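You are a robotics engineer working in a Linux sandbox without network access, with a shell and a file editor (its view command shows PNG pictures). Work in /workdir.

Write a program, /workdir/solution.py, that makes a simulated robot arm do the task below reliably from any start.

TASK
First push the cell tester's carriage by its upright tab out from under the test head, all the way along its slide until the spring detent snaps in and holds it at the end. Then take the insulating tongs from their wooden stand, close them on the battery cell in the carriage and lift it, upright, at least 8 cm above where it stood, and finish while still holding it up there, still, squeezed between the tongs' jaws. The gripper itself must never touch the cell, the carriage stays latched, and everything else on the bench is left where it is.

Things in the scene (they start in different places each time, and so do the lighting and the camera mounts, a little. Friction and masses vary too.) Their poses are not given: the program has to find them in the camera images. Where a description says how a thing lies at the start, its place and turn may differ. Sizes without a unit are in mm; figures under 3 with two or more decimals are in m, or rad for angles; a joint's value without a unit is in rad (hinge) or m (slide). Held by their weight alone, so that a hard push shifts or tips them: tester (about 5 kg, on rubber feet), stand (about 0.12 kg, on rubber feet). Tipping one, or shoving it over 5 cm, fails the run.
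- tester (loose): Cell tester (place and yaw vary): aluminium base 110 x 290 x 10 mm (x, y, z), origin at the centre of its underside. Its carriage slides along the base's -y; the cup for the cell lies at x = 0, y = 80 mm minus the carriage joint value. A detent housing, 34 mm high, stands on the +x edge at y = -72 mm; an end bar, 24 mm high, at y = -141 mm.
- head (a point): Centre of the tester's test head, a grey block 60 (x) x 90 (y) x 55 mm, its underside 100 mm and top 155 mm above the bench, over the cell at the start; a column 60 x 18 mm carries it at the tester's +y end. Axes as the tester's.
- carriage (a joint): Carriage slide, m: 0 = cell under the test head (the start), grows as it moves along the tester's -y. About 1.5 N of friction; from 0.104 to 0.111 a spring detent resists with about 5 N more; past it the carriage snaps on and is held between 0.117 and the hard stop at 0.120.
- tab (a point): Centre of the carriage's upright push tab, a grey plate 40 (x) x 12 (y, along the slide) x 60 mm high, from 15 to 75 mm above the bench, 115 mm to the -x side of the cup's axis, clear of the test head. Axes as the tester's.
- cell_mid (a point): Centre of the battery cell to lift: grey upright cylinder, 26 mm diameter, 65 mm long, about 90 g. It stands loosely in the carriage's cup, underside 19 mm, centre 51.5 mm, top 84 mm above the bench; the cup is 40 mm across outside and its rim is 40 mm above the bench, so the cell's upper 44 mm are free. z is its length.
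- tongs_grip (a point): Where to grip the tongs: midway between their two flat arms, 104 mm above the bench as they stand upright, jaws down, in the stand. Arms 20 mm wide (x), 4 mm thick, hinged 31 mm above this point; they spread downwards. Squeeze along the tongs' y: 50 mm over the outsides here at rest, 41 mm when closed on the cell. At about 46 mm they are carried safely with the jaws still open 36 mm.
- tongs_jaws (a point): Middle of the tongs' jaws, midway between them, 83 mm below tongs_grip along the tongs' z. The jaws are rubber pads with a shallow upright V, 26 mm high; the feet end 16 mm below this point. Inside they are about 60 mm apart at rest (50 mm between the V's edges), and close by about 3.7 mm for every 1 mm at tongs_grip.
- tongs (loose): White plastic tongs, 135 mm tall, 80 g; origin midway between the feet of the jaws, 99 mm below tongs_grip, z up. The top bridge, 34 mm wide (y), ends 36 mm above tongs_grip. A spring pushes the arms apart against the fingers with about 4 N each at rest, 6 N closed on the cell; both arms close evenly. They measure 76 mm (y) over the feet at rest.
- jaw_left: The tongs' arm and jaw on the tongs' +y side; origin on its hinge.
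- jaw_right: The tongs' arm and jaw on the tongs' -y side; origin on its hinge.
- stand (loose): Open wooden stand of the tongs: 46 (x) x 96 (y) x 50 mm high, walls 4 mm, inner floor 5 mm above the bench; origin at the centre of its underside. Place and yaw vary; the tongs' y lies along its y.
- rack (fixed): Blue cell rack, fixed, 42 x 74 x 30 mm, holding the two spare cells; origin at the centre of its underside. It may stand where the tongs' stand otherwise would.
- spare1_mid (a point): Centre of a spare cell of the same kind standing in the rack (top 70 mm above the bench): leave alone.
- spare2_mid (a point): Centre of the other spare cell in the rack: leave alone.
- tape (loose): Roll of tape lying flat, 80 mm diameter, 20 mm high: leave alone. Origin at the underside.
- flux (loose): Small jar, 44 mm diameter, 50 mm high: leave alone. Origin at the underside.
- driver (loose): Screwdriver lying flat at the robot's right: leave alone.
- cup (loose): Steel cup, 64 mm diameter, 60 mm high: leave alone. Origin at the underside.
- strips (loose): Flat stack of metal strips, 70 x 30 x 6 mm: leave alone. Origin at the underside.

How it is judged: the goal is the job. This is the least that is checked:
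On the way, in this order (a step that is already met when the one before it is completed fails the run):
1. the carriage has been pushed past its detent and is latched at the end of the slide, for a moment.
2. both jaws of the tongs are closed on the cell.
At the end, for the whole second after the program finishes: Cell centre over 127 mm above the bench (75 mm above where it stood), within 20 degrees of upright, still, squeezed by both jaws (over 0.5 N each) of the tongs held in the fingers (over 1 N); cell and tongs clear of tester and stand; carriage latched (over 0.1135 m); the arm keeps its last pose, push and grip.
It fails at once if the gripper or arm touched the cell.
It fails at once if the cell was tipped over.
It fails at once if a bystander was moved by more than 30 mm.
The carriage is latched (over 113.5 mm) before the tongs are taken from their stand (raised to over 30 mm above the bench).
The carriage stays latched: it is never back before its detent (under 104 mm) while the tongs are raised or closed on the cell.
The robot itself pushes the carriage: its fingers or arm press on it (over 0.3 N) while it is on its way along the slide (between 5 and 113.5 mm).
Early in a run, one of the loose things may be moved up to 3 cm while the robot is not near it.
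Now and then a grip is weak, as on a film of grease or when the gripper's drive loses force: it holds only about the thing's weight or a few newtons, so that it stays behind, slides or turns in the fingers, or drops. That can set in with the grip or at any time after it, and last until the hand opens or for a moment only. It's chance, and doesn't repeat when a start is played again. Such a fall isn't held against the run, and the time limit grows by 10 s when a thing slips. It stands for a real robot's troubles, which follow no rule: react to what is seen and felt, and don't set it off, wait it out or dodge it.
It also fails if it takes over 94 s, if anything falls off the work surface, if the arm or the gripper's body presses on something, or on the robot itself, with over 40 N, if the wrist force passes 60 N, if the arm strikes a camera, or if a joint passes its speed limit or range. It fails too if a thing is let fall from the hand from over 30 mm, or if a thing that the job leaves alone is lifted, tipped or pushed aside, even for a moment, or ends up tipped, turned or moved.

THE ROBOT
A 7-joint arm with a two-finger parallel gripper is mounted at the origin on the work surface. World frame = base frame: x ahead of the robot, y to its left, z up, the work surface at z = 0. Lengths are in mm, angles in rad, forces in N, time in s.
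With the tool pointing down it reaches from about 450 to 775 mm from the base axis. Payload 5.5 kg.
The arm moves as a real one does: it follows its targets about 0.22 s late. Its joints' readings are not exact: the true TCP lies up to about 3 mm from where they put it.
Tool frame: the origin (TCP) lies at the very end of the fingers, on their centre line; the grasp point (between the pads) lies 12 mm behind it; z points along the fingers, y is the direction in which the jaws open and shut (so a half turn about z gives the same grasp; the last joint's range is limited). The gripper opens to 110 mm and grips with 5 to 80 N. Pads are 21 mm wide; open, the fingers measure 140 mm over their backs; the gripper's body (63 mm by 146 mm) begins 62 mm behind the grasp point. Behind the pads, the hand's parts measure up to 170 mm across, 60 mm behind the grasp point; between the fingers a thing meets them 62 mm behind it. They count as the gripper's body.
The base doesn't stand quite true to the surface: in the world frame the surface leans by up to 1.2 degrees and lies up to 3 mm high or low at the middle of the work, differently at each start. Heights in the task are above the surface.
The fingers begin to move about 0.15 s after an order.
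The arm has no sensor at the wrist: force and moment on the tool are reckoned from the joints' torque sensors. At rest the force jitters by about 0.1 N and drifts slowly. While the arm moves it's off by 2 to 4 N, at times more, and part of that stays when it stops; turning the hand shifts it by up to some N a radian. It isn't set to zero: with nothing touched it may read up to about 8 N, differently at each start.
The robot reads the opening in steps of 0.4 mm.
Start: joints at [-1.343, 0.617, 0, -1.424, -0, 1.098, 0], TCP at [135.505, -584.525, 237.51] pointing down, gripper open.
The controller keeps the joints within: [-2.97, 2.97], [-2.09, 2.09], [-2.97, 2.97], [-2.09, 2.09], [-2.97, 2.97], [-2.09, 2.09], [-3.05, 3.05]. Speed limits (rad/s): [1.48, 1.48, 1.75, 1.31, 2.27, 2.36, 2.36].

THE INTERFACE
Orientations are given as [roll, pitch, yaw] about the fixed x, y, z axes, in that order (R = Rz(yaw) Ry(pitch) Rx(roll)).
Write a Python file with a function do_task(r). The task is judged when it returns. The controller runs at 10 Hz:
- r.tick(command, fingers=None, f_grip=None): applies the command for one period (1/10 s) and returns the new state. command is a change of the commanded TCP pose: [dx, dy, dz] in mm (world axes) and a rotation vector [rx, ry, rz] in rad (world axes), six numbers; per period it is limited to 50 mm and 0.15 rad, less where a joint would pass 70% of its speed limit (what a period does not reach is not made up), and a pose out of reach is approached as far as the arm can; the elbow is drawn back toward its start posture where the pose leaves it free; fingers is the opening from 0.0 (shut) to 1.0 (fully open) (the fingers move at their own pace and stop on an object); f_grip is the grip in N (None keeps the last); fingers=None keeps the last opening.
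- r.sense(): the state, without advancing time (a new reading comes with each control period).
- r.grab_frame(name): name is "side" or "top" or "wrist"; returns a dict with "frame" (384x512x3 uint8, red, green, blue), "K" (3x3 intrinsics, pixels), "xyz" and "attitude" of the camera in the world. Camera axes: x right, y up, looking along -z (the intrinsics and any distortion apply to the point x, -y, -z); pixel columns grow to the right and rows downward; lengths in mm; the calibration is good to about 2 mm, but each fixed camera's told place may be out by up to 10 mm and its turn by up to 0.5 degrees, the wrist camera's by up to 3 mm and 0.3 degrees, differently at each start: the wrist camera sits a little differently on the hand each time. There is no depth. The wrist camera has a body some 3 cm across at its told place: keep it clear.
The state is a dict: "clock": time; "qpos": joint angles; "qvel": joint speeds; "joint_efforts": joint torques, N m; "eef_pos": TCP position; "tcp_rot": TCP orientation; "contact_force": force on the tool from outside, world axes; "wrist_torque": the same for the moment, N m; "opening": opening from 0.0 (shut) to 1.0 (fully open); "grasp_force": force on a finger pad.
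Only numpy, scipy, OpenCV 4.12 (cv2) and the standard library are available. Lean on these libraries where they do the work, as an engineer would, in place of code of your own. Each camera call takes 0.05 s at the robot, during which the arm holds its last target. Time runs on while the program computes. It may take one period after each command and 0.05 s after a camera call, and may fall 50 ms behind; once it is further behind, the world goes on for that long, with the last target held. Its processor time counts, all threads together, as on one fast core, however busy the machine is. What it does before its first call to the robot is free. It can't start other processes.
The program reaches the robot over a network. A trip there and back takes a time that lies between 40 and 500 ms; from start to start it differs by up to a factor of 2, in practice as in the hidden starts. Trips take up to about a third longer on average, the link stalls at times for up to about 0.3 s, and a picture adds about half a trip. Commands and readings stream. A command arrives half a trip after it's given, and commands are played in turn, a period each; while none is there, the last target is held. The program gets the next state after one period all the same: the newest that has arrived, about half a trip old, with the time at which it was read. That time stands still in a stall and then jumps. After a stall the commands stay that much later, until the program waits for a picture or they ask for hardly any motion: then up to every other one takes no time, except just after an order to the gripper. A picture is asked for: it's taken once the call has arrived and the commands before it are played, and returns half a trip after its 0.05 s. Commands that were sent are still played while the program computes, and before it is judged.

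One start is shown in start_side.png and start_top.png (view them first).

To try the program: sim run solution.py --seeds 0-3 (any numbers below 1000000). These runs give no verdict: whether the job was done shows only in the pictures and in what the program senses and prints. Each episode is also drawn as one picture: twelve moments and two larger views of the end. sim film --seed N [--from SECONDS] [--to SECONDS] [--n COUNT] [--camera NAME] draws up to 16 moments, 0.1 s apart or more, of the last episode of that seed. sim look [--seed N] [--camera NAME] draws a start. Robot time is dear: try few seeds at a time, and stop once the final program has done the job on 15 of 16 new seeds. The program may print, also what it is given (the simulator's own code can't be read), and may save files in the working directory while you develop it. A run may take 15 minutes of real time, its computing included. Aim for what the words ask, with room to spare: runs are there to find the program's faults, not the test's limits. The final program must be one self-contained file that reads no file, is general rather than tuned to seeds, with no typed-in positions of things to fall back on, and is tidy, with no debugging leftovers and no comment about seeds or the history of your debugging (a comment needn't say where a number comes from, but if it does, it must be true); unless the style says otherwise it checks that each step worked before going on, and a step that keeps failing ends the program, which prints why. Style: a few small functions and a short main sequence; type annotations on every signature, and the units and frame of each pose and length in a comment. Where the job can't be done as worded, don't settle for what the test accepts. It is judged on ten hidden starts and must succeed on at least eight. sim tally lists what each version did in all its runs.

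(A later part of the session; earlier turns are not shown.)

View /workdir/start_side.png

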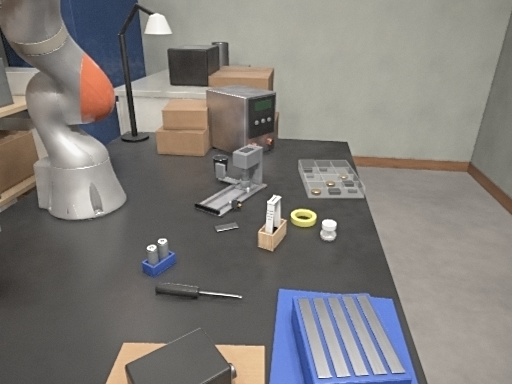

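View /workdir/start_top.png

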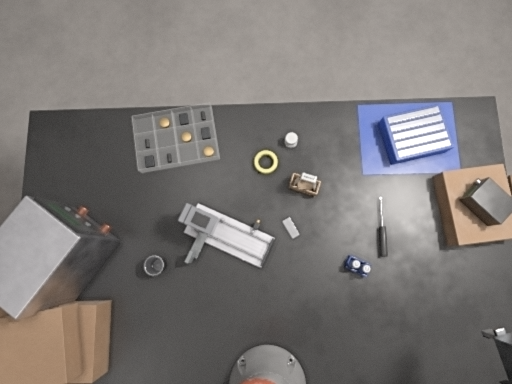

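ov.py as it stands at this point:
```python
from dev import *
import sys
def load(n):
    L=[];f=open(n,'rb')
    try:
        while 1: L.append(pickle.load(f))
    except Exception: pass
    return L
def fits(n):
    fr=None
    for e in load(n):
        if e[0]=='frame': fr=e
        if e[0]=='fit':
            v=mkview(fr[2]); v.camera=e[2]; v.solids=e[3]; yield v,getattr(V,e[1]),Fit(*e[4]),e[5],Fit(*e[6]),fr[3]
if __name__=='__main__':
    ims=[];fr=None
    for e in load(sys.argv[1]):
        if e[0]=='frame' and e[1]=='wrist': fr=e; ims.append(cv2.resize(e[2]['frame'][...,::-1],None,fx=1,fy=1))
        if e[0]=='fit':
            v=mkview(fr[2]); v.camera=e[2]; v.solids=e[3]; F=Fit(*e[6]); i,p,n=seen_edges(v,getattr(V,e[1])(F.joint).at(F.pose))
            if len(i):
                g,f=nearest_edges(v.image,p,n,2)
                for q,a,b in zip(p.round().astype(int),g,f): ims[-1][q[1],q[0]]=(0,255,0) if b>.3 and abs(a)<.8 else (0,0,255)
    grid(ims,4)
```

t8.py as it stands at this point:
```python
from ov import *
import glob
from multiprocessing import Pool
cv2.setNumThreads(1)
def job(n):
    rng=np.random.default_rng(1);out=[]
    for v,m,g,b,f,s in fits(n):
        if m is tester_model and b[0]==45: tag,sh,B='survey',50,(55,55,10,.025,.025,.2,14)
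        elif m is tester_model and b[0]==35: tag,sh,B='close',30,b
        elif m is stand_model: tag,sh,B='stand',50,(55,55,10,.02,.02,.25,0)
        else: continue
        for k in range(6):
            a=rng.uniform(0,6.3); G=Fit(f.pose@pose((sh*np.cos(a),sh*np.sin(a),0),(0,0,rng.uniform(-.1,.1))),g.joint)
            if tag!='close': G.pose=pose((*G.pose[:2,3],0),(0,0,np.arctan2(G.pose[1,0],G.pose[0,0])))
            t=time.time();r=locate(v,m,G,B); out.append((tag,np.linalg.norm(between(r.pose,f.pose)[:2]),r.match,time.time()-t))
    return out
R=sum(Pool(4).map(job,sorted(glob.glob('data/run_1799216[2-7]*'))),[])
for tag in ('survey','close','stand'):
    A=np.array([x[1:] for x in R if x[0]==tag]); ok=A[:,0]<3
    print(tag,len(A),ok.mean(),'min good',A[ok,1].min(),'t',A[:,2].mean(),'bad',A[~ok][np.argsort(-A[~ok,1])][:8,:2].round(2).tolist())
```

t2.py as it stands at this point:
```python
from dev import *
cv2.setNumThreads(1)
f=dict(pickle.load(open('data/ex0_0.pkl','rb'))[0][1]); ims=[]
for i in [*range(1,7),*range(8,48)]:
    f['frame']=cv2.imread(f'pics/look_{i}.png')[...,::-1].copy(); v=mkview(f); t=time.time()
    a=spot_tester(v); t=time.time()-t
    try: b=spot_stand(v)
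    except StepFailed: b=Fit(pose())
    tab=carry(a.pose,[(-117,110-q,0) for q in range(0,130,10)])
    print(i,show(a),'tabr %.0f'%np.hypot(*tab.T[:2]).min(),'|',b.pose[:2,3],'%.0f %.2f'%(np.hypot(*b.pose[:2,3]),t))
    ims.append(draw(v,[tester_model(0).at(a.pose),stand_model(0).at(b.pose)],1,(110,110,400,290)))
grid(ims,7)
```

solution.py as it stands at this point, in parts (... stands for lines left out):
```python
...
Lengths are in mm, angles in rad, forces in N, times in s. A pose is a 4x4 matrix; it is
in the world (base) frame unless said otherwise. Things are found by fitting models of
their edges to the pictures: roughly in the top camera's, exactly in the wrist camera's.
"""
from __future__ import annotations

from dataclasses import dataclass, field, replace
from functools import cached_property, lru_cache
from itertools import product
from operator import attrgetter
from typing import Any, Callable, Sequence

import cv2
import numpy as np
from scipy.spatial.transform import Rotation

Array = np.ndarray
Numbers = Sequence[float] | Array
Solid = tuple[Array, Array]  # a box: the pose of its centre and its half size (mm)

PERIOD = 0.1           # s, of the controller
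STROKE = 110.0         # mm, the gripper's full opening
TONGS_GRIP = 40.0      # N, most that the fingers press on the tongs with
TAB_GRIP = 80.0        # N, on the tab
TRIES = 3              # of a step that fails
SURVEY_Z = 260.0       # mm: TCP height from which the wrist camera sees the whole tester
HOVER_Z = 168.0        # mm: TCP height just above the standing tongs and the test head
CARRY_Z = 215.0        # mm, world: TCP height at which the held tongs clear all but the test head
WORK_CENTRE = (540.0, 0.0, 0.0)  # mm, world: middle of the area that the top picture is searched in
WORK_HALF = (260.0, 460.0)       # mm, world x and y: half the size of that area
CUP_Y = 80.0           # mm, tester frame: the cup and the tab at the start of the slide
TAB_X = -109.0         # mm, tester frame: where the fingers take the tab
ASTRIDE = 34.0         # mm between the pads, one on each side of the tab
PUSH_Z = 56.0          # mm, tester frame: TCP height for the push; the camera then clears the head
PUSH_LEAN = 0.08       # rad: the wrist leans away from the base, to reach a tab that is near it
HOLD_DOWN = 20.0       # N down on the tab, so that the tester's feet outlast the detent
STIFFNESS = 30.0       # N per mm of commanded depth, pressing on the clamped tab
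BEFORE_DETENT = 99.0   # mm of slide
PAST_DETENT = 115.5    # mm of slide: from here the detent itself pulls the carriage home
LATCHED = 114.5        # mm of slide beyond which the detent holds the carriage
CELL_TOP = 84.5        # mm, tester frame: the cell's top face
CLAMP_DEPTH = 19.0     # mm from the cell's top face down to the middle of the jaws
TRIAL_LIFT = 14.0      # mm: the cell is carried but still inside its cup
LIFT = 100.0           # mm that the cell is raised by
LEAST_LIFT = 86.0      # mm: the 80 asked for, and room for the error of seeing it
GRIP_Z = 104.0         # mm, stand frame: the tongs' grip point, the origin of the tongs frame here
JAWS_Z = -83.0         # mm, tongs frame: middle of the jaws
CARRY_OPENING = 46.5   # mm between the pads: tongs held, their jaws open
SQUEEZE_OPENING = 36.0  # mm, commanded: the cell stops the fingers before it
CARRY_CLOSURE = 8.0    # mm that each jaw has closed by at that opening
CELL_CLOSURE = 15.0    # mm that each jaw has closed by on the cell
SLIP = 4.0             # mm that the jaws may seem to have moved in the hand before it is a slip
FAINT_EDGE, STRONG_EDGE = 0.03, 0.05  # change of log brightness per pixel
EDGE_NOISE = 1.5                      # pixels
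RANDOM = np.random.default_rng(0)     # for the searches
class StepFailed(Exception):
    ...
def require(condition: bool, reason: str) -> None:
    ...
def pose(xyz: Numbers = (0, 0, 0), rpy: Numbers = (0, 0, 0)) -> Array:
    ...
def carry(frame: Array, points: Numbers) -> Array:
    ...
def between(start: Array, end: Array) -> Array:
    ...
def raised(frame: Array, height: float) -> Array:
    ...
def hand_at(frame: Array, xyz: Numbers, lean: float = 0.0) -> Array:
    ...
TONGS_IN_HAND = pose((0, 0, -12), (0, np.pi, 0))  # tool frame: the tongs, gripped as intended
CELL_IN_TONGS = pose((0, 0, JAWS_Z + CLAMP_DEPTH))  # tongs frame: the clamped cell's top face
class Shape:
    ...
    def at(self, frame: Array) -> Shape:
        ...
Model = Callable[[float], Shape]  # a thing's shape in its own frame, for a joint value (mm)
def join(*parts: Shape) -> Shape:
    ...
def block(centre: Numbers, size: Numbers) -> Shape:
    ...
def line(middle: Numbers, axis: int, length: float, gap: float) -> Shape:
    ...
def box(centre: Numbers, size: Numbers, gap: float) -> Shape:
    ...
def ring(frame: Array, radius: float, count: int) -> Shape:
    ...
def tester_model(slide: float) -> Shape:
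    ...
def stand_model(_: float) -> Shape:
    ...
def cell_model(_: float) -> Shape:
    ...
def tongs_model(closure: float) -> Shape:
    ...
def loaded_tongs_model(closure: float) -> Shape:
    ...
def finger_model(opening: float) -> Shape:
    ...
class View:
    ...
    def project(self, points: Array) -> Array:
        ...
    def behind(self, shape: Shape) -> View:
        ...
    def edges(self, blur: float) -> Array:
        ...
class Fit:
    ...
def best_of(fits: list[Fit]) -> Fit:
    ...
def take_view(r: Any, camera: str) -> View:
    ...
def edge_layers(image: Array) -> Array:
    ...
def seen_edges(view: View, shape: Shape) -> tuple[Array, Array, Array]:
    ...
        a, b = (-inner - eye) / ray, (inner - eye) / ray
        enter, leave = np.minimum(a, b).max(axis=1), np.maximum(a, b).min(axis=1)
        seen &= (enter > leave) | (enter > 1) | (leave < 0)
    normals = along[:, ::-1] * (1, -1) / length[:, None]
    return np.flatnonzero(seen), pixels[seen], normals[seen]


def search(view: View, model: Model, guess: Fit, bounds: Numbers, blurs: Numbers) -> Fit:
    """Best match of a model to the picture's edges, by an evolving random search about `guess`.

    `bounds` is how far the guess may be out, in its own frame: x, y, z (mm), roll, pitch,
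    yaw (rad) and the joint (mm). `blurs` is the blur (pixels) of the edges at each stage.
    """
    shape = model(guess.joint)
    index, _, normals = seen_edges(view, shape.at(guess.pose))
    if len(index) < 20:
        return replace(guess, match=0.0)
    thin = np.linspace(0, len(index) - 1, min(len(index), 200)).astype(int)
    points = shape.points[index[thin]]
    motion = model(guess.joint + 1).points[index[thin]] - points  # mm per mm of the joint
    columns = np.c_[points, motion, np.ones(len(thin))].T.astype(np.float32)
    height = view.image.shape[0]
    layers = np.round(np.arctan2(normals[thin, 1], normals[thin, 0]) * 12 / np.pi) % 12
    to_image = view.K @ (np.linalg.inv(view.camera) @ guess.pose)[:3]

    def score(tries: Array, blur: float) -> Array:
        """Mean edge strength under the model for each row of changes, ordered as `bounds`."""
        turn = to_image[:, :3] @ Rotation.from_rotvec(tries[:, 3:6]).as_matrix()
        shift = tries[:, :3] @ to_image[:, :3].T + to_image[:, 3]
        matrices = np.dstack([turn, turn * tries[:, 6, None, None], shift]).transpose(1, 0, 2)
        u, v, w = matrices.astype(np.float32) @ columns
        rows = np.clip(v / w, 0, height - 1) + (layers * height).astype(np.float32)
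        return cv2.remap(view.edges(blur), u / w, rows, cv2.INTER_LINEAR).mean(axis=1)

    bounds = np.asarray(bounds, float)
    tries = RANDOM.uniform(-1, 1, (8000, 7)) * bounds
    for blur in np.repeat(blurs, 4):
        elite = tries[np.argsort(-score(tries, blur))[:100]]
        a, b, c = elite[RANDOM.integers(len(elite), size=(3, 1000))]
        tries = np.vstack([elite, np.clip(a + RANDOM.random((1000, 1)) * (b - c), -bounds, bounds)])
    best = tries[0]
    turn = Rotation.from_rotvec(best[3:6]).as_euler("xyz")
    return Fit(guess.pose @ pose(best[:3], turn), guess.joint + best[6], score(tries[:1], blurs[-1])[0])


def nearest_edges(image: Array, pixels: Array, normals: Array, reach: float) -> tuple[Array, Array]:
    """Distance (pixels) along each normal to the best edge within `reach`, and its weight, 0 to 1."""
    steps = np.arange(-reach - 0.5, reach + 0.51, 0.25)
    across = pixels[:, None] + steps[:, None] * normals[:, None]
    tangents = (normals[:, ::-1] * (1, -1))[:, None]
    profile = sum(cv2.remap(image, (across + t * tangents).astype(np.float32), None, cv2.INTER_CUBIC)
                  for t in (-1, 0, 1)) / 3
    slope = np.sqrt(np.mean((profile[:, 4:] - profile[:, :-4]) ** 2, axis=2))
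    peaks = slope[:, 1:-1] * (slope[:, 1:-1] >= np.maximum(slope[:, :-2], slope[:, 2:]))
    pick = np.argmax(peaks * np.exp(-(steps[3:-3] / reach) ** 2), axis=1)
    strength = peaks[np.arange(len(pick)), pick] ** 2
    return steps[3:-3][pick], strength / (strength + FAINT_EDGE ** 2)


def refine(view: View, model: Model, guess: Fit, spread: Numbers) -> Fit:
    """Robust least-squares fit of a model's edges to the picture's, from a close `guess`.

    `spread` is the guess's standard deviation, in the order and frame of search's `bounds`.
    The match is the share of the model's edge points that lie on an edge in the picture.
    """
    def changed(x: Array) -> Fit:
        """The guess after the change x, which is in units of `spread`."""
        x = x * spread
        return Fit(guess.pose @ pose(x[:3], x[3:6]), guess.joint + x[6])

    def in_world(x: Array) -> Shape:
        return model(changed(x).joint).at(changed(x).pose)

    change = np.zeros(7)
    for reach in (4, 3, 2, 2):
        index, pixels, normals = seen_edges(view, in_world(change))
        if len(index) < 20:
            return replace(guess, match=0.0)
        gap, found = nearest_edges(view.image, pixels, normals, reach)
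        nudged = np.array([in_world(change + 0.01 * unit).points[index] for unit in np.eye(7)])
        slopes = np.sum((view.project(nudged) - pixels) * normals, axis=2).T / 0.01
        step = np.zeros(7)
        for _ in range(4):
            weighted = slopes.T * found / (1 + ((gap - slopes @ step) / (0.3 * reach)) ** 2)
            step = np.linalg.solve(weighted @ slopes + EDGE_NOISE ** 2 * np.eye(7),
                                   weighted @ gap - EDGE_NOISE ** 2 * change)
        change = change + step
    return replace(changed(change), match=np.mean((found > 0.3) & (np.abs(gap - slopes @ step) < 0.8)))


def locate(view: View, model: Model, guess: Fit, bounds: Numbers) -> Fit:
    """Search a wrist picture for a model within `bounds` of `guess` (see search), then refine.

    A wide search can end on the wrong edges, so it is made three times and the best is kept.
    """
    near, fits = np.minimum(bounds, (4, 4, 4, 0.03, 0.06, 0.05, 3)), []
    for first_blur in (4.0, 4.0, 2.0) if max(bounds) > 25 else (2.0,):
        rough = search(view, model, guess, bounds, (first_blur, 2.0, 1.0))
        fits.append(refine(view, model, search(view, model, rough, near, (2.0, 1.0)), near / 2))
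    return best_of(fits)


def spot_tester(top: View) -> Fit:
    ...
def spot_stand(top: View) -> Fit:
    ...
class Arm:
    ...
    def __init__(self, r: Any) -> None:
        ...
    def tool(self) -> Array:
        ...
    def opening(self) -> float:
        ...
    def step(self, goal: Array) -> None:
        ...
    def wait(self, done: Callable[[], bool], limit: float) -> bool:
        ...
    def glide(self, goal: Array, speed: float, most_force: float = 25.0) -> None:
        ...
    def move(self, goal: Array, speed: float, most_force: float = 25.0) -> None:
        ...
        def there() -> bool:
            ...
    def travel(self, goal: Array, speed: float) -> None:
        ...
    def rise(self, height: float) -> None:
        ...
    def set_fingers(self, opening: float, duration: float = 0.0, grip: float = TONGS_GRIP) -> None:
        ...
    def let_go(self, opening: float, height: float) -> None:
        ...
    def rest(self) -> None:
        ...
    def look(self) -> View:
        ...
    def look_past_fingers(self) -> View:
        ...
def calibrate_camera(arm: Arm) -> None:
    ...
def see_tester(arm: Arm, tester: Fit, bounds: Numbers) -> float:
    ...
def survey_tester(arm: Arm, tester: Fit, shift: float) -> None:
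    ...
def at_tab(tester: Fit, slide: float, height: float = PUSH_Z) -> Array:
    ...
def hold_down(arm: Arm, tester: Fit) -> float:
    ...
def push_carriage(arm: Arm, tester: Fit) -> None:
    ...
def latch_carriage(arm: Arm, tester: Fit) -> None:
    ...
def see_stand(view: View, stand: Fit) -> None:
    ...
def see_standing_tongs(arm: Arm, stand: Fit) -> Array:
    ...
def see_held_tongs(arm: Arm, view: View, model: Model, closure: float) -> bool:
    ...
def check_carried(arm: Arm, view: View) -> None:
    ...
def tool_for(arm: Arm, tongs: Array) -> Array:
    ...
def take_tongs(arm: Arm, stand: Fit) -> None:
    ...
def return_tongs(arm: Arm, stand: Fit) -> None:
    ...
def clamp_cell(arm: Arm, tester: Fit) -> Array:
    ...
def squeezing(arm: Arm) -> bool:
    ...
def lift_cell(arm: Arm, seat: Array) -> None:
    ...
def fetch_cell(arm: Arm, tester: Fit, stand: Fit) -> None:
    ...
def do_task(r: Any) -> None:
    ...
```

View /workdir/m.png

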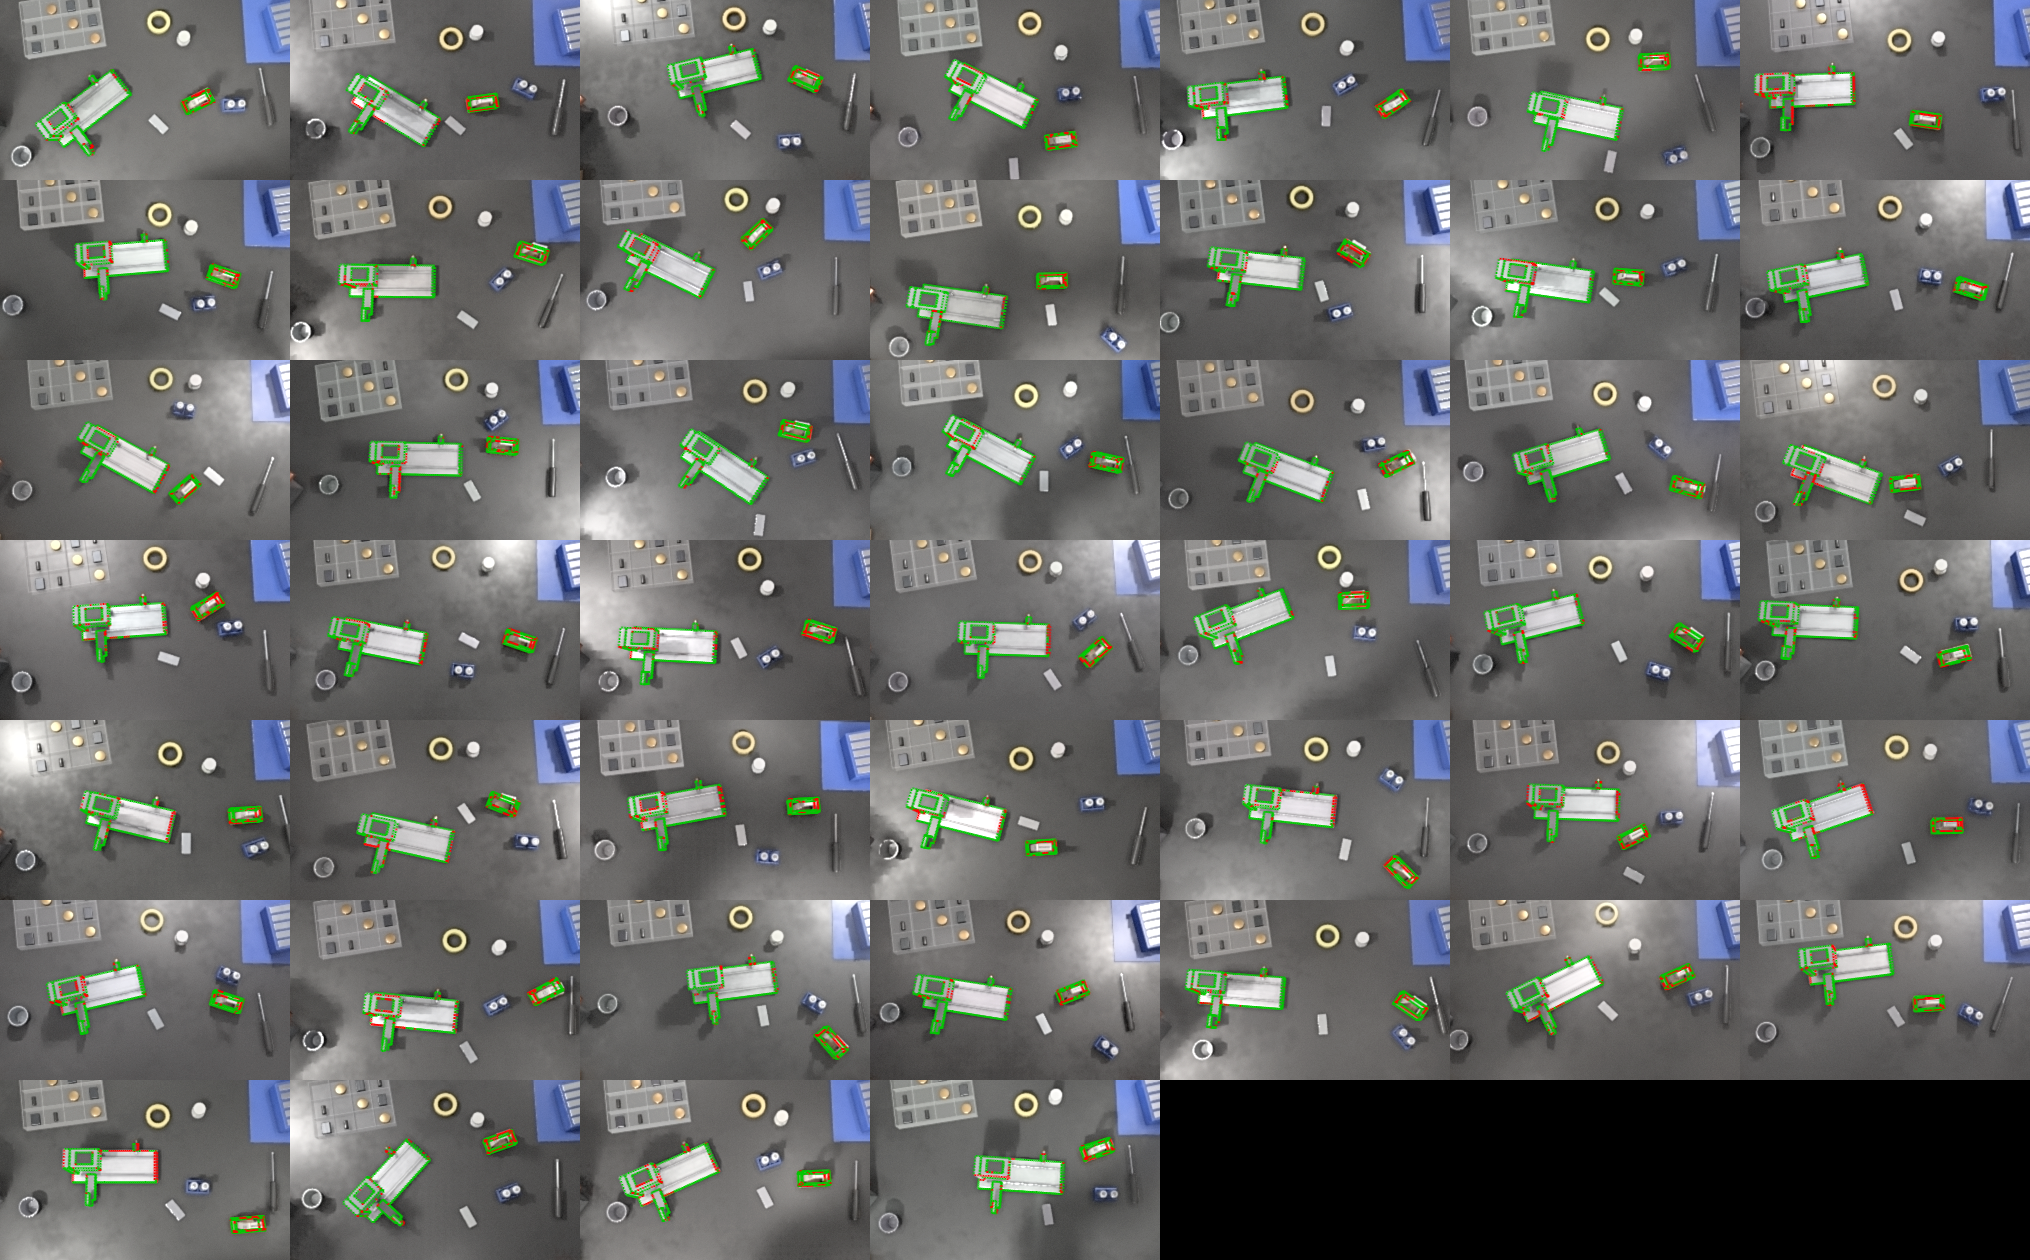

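```bash
cd /workdir; cp solution.py v1.py; python3 - <<'E'
s=open('solution.py').read()
def rep(a,b):
    global s
    assert s.count(a)==1,(a,s.count(a)); s=s.replace(a,b)
rep("import cached_property, lru_cache","import lru_cache")
rep("from scipy.spatial","from scipy.optimize import differential_evolution, least_squares\nfrom scipy.spatial")
a=s.index("def search("); b=s.index("def nearest_edges")
s=s[:a]+'''def changed(fit: Fit, change: Array, match: float = 0.0) -> Fit:
    """`fit` after a change in its own frame: shift (mm), rotation vector (rad) and joint (mm)."""
    move = np.eye(4)
    move[:3, :3], move[:3, 3] = Rotation.from_rotvec(change[3:6]).as_matrix(), change[:3]
    return Fit(fit.pose @ move, fit.joint + change[6], match)


def projector(view: View, model: Model, fit: Fit, index: Array) -> Callable[[Array], Array]:
    """Function from rows of changes of `fit` (see changed) to the pixels of the indexed points."""
    points = model(fit.joint).points[index]
    motion = model(fit.joint + 1).points[index] - points  # mm per mm of the joint
    columns = np.c_[points, motion, np.ones(len(index))].T
    to_image = view.K @ (np.linalg.inv(view.camera) @ fit.pose)[:3]

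    def project(changes: Array) -> Array:
        """Pixel columns and rows, each with a row per change."""
        turn = to_image[:, :3] @ Rotation.from_rotvec(changes[:, 3:6]).as_matrix()
        shift = changes[:, :3] @ to_image[:, :3].T + to_image[:, 3]
        rays = np.dstack([turn, turn * changes[:, 6, None, None], shift]).transpose(1, 0, 2) @ columns
        return rays[:2] / rays[2]

    return project


def search(view: View, model: Model, guess: Fit, bounds: Numbers, blurs: Numbers) -> Fit:
    """Best match of a model to the picture's edges, by differential evolution about `guess`.

    `bounds` is how far the guess may be out, in its own frame: along x, y, z (mm), about
    them (rad) and in the joint (mm). `blurs` is the blur (pixels) of the edges at each stage.
    """
    index, _, normals = seen_edges(view, model(guess.joint).at(guess.pose))
    if len(index) < 20:
        return replace(guess, match=0.0)
    thin = np.linspace(0, len(index) - 1, min(len(index), 200)).astype(int)
    project, height = projector(view, model, guess, index[thin]), view.image.shape[0]
    layers = np.round(np.arctan2(normals[thin, 1], normals[thin, 0]) * 12 / np.pi) % 12

    def cost(tries: Array, blur: float) -> Array:
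        """Negated mean edge strength under the model, for columns of changes in units of `bounds`."""
        u, v = project(tries.T * bounds)
        rows = np.clip(v, 0, height - 1) + layers * height
        return -cv2.remap(view.edges(blur), np.float32(u), np.float32(rows), cv2.INTER_LINEAR).mean(axis=1)

    tries = RANDOM.uniform(-1, 1, (8000, 7))
    tries = tries[np.argsort(cost(tries.T, blurs[0]))[:100]]
    for blur in blurs:
        result = differential_evolution(cost, [(-1, 1)] * 7, (blur,), init=tries, rng=RANDOM, tol=0,
                                        strategy="randtobest1bin", maxiter=12, recombination=0.9,
                                        polish=False, updating="deferred", vectorized=True)
        tries = result.population
    return changed(guess, result.x * bounds, -result.fun)


'''+s[b:]
a=s.index("def refine("); b=s.index("def locate(")
s=s[:a]+'''def refine(view: View, model: Model, guess: Fit, spread: Array) -> Fit:
    """Robust least-squares fit of a model's edges to the picture's, from a close `guess`.

    `spread` is the guess's standard deviation, in the order and frame of search's `bounds`.
    The match is the share of the model's edge points that lie on an edge in the picture.
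    """
    def gaps(x: Array) -> Array:
        """Distances (pixels) from the model to the edges, for a change in units of `spread`."""
        return np.sum((targets - project(x[None] * spread)[:, 0].T) * normals, axis=1)

    def residuals(x: Array) -> Array:
        """The gaps, the large ones softened, and the pull toward the guess."""
        return np.r_[np.sqrt(found) * np.arctan(gaps(x) / (0.4 * reach)) * 0.4 * reach / EDGE_NOISE, x]

    change, fit = np.zeros(7), guess
    for reach in (4, 3, 2, 2):  # pixels
        index, pixels, normals = seen_edges(view, model(fit.joint).at(fit.pose))
        if len(index) < 20:
            return replace(guess, match=0.0)
        distance, found = nearest_edges(view.image, pixels, normals, reach)
        targets, project = pixels + distance[:, None] * normals, projector(view, model, guess, index)
        change = least_squares(residuals, change, max_nfev=4).x
        fit = changed(guess, change * spread, np.mean((found > 0.3) & (np.abs(gaps(change)) < 0.8)))
    return fit


'''+s[b:]
open('solution.py','w').write(s)
E
cat > t9.py <<'E'
from ov import *
import glob
from multiprocessing import Pool
cv2.setNumThreads(1)
def job(n):
    rng=np.random.default_rng(1);out=[];last=None
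    for v,m,g,b,f,s in fits(n):
        if b[4]>.3: continue
        if m in (tongs_model,loaded_tongs_model) and g.joint>0:
            T=pose(s['eef_pos'],s['tcp_rot'])
            for k in range(3):
                e=np.array([rng.uniform(-3,3),0,rng.uniform(3,16),0,rng.uniform(-.25,.25),0])*(k>0)
                class A: tool=T; held=np.linalg.inv(T)@f.pose@pose(e[:3],e[3:]); state=s
                t=time.time()
                try: see_held_tongs(A,v,m,g.joint+e[2]/3); err=np.linalg.norm(carry(T@A.held,(0,0,-83))-carry(f.pose,(0,0,-83)))
                except StepFailed: err=99
                out.append((m.__name__+str(k>0),err,0,time.time()-t))
        else:
            t=time.time();r=locate(v,m,g,b); out.append((m.__name__+str(b[0]),np.linalg.norm(between(r.pose,f.pose)[:3]),r.match,time.time()-t))
    return out
R=sum(Pool(4).map(job,sorted(glob.glob('data/run_1799216[6-9]*')+glob.glob('data/run_1799217[01]*'))),[])
for tag in sorted({x[0] for x in R}):
    A=np.array([x[1:] for x in R if x[0]==tag]); print(tag,len(A),'med %.2f'%np.median(A[:,0]),np.sort(A[:,0])[-5:],'minmatch %.2f t %.2f'%(A[:,1].min(),A[:,2].mean()))
E
export OMP_NUM_THREADS=1; python3 t8.py; python3 t9.py; python3 t2.py | awk '{print $NF}' | tail -2; cp solution.py v2.py; cp v1.py solution.py; echo OLD; python3 t9.py; cp v2.py solution.py
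```

View /workdir/m.png

```text
survey 60 1.0 min good 0.8288288288288288 t 0.6597171664237976 bad []
close 60 0.9833333333333333 min good 0.6270270270270271 t 0.47559853792190554 bad [[11.22, 0.53]]
stand 120 0.9916666666666667 min good 0.6763485477178424 t 0.5132844527562459 bad [[3.58, 0.73]]
cell_model0.5 13 med 0.15 [1.17 1.23 1.5  1.65 1.87] minmatch 0.70 t 0.15
cell_model8 12 med 0.02 [0.02 0.02 0.03 0.04 0.04] minmatch 0.79 t 0.13
finger_model5 10 med 0.01 [0.01 0.01 0.01 0.01 0.03] minmatch 0.68 t 0.22
loaded_tongs_modelFalse 24 med 0.09 [0.24 0.26 0.28 0.29 0.31] minmatch 0.00 t 0.63
loaded_tongs_modelTrue 48 med 0.08 [0.73 0.87 1.02 1.17 1.39] minmatch 0.00 t 0.61
stand_model45 28 med 0.13 [0.42 0.49 0.67 1.09 1.64] minmatch 0.71 t 0.58
tester_model21 11 med 0.03 [0.03 0.04 0.06 0.08 0.13] minmatch 0.80 t 0.24
tester_model35 11 med 0.02 [0.02 0.02 0.03 0.04 0.11] minmatch 0.65 t 0.59
tester_model45 10 med 0.06 [0.07 0.08 0.1  0.1  0.1 ] minmatch 0.84 t 0.67
tongs_model10 28 med 0.14 [0.53 0.58 0.59 0.6  0.63] minmatch 0.70 t 0.23
tongs_modelFalse 40 med 0.07 [ 0.2   0.27  0.52  0.6  10.59] minmatch 0.00 t 0.57
tongs_modelTrue 80 med 0.08 [ 2.36  2.87 10.49 10.87 12.3 ] minmatch 0.00 t 0.55
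1.12
0.95
OLD
cell_model0.5 13 med 0.06 [0.18 0.2  0.27 0.73 0.82] minmatch 0.72 t 0.08
cell_model8 12 med 0.01 [0.01 0.01 0.03 0.03 0.05] minmatch 0.78 t 0.08
finger_model5 10 med 0.01 [0.01 0.01 0.01 0.01 0.01] minmatch 0.66 t 0.14
loaded_tongs_modelFalse 24 med 0.06 [0.15 0.2  0.2  0.23 0.32] minmatch 0.00 t 0.42
loaded_tongs_modelTrue 48 med 0.09 [0.62 0.73 1.15 1.46 2.44] minmatch 0.00 t 0.40
stand_model45 28 med 0.11 [0.33 0.39 0.45 0.72 1.42] minmatch 0.67 t 0.36
tester_model21 11 med 0.03 [0.04 0.04 0.06 0.07 0.09] minmatch 0.80 t 0.17
tester_model35 11 med 0.01 [0.01 0.01 0.02 0.02 0.03] minmatch 0.64 t 0.39
tester_model45 10 med 0.08 [0.08 0.09 0.1  0.11 0.17] minmatch 0.84 t 0.47
tongs_model10 28 med 0.16 [0.4  0.45 0.46 0.62 1.44] minmatch 0.71 t 0.16
tongs_modelFalse 40 med 0.06 [ 0.25  0.27  0.53  0.77 10.58] minmatch 0.00 t 0.40
tongs_modelTrue 80 med 0.07 [ 2.46  2.82  8.91 10.48 10.54] minmatch 0.00 t 0.37
```

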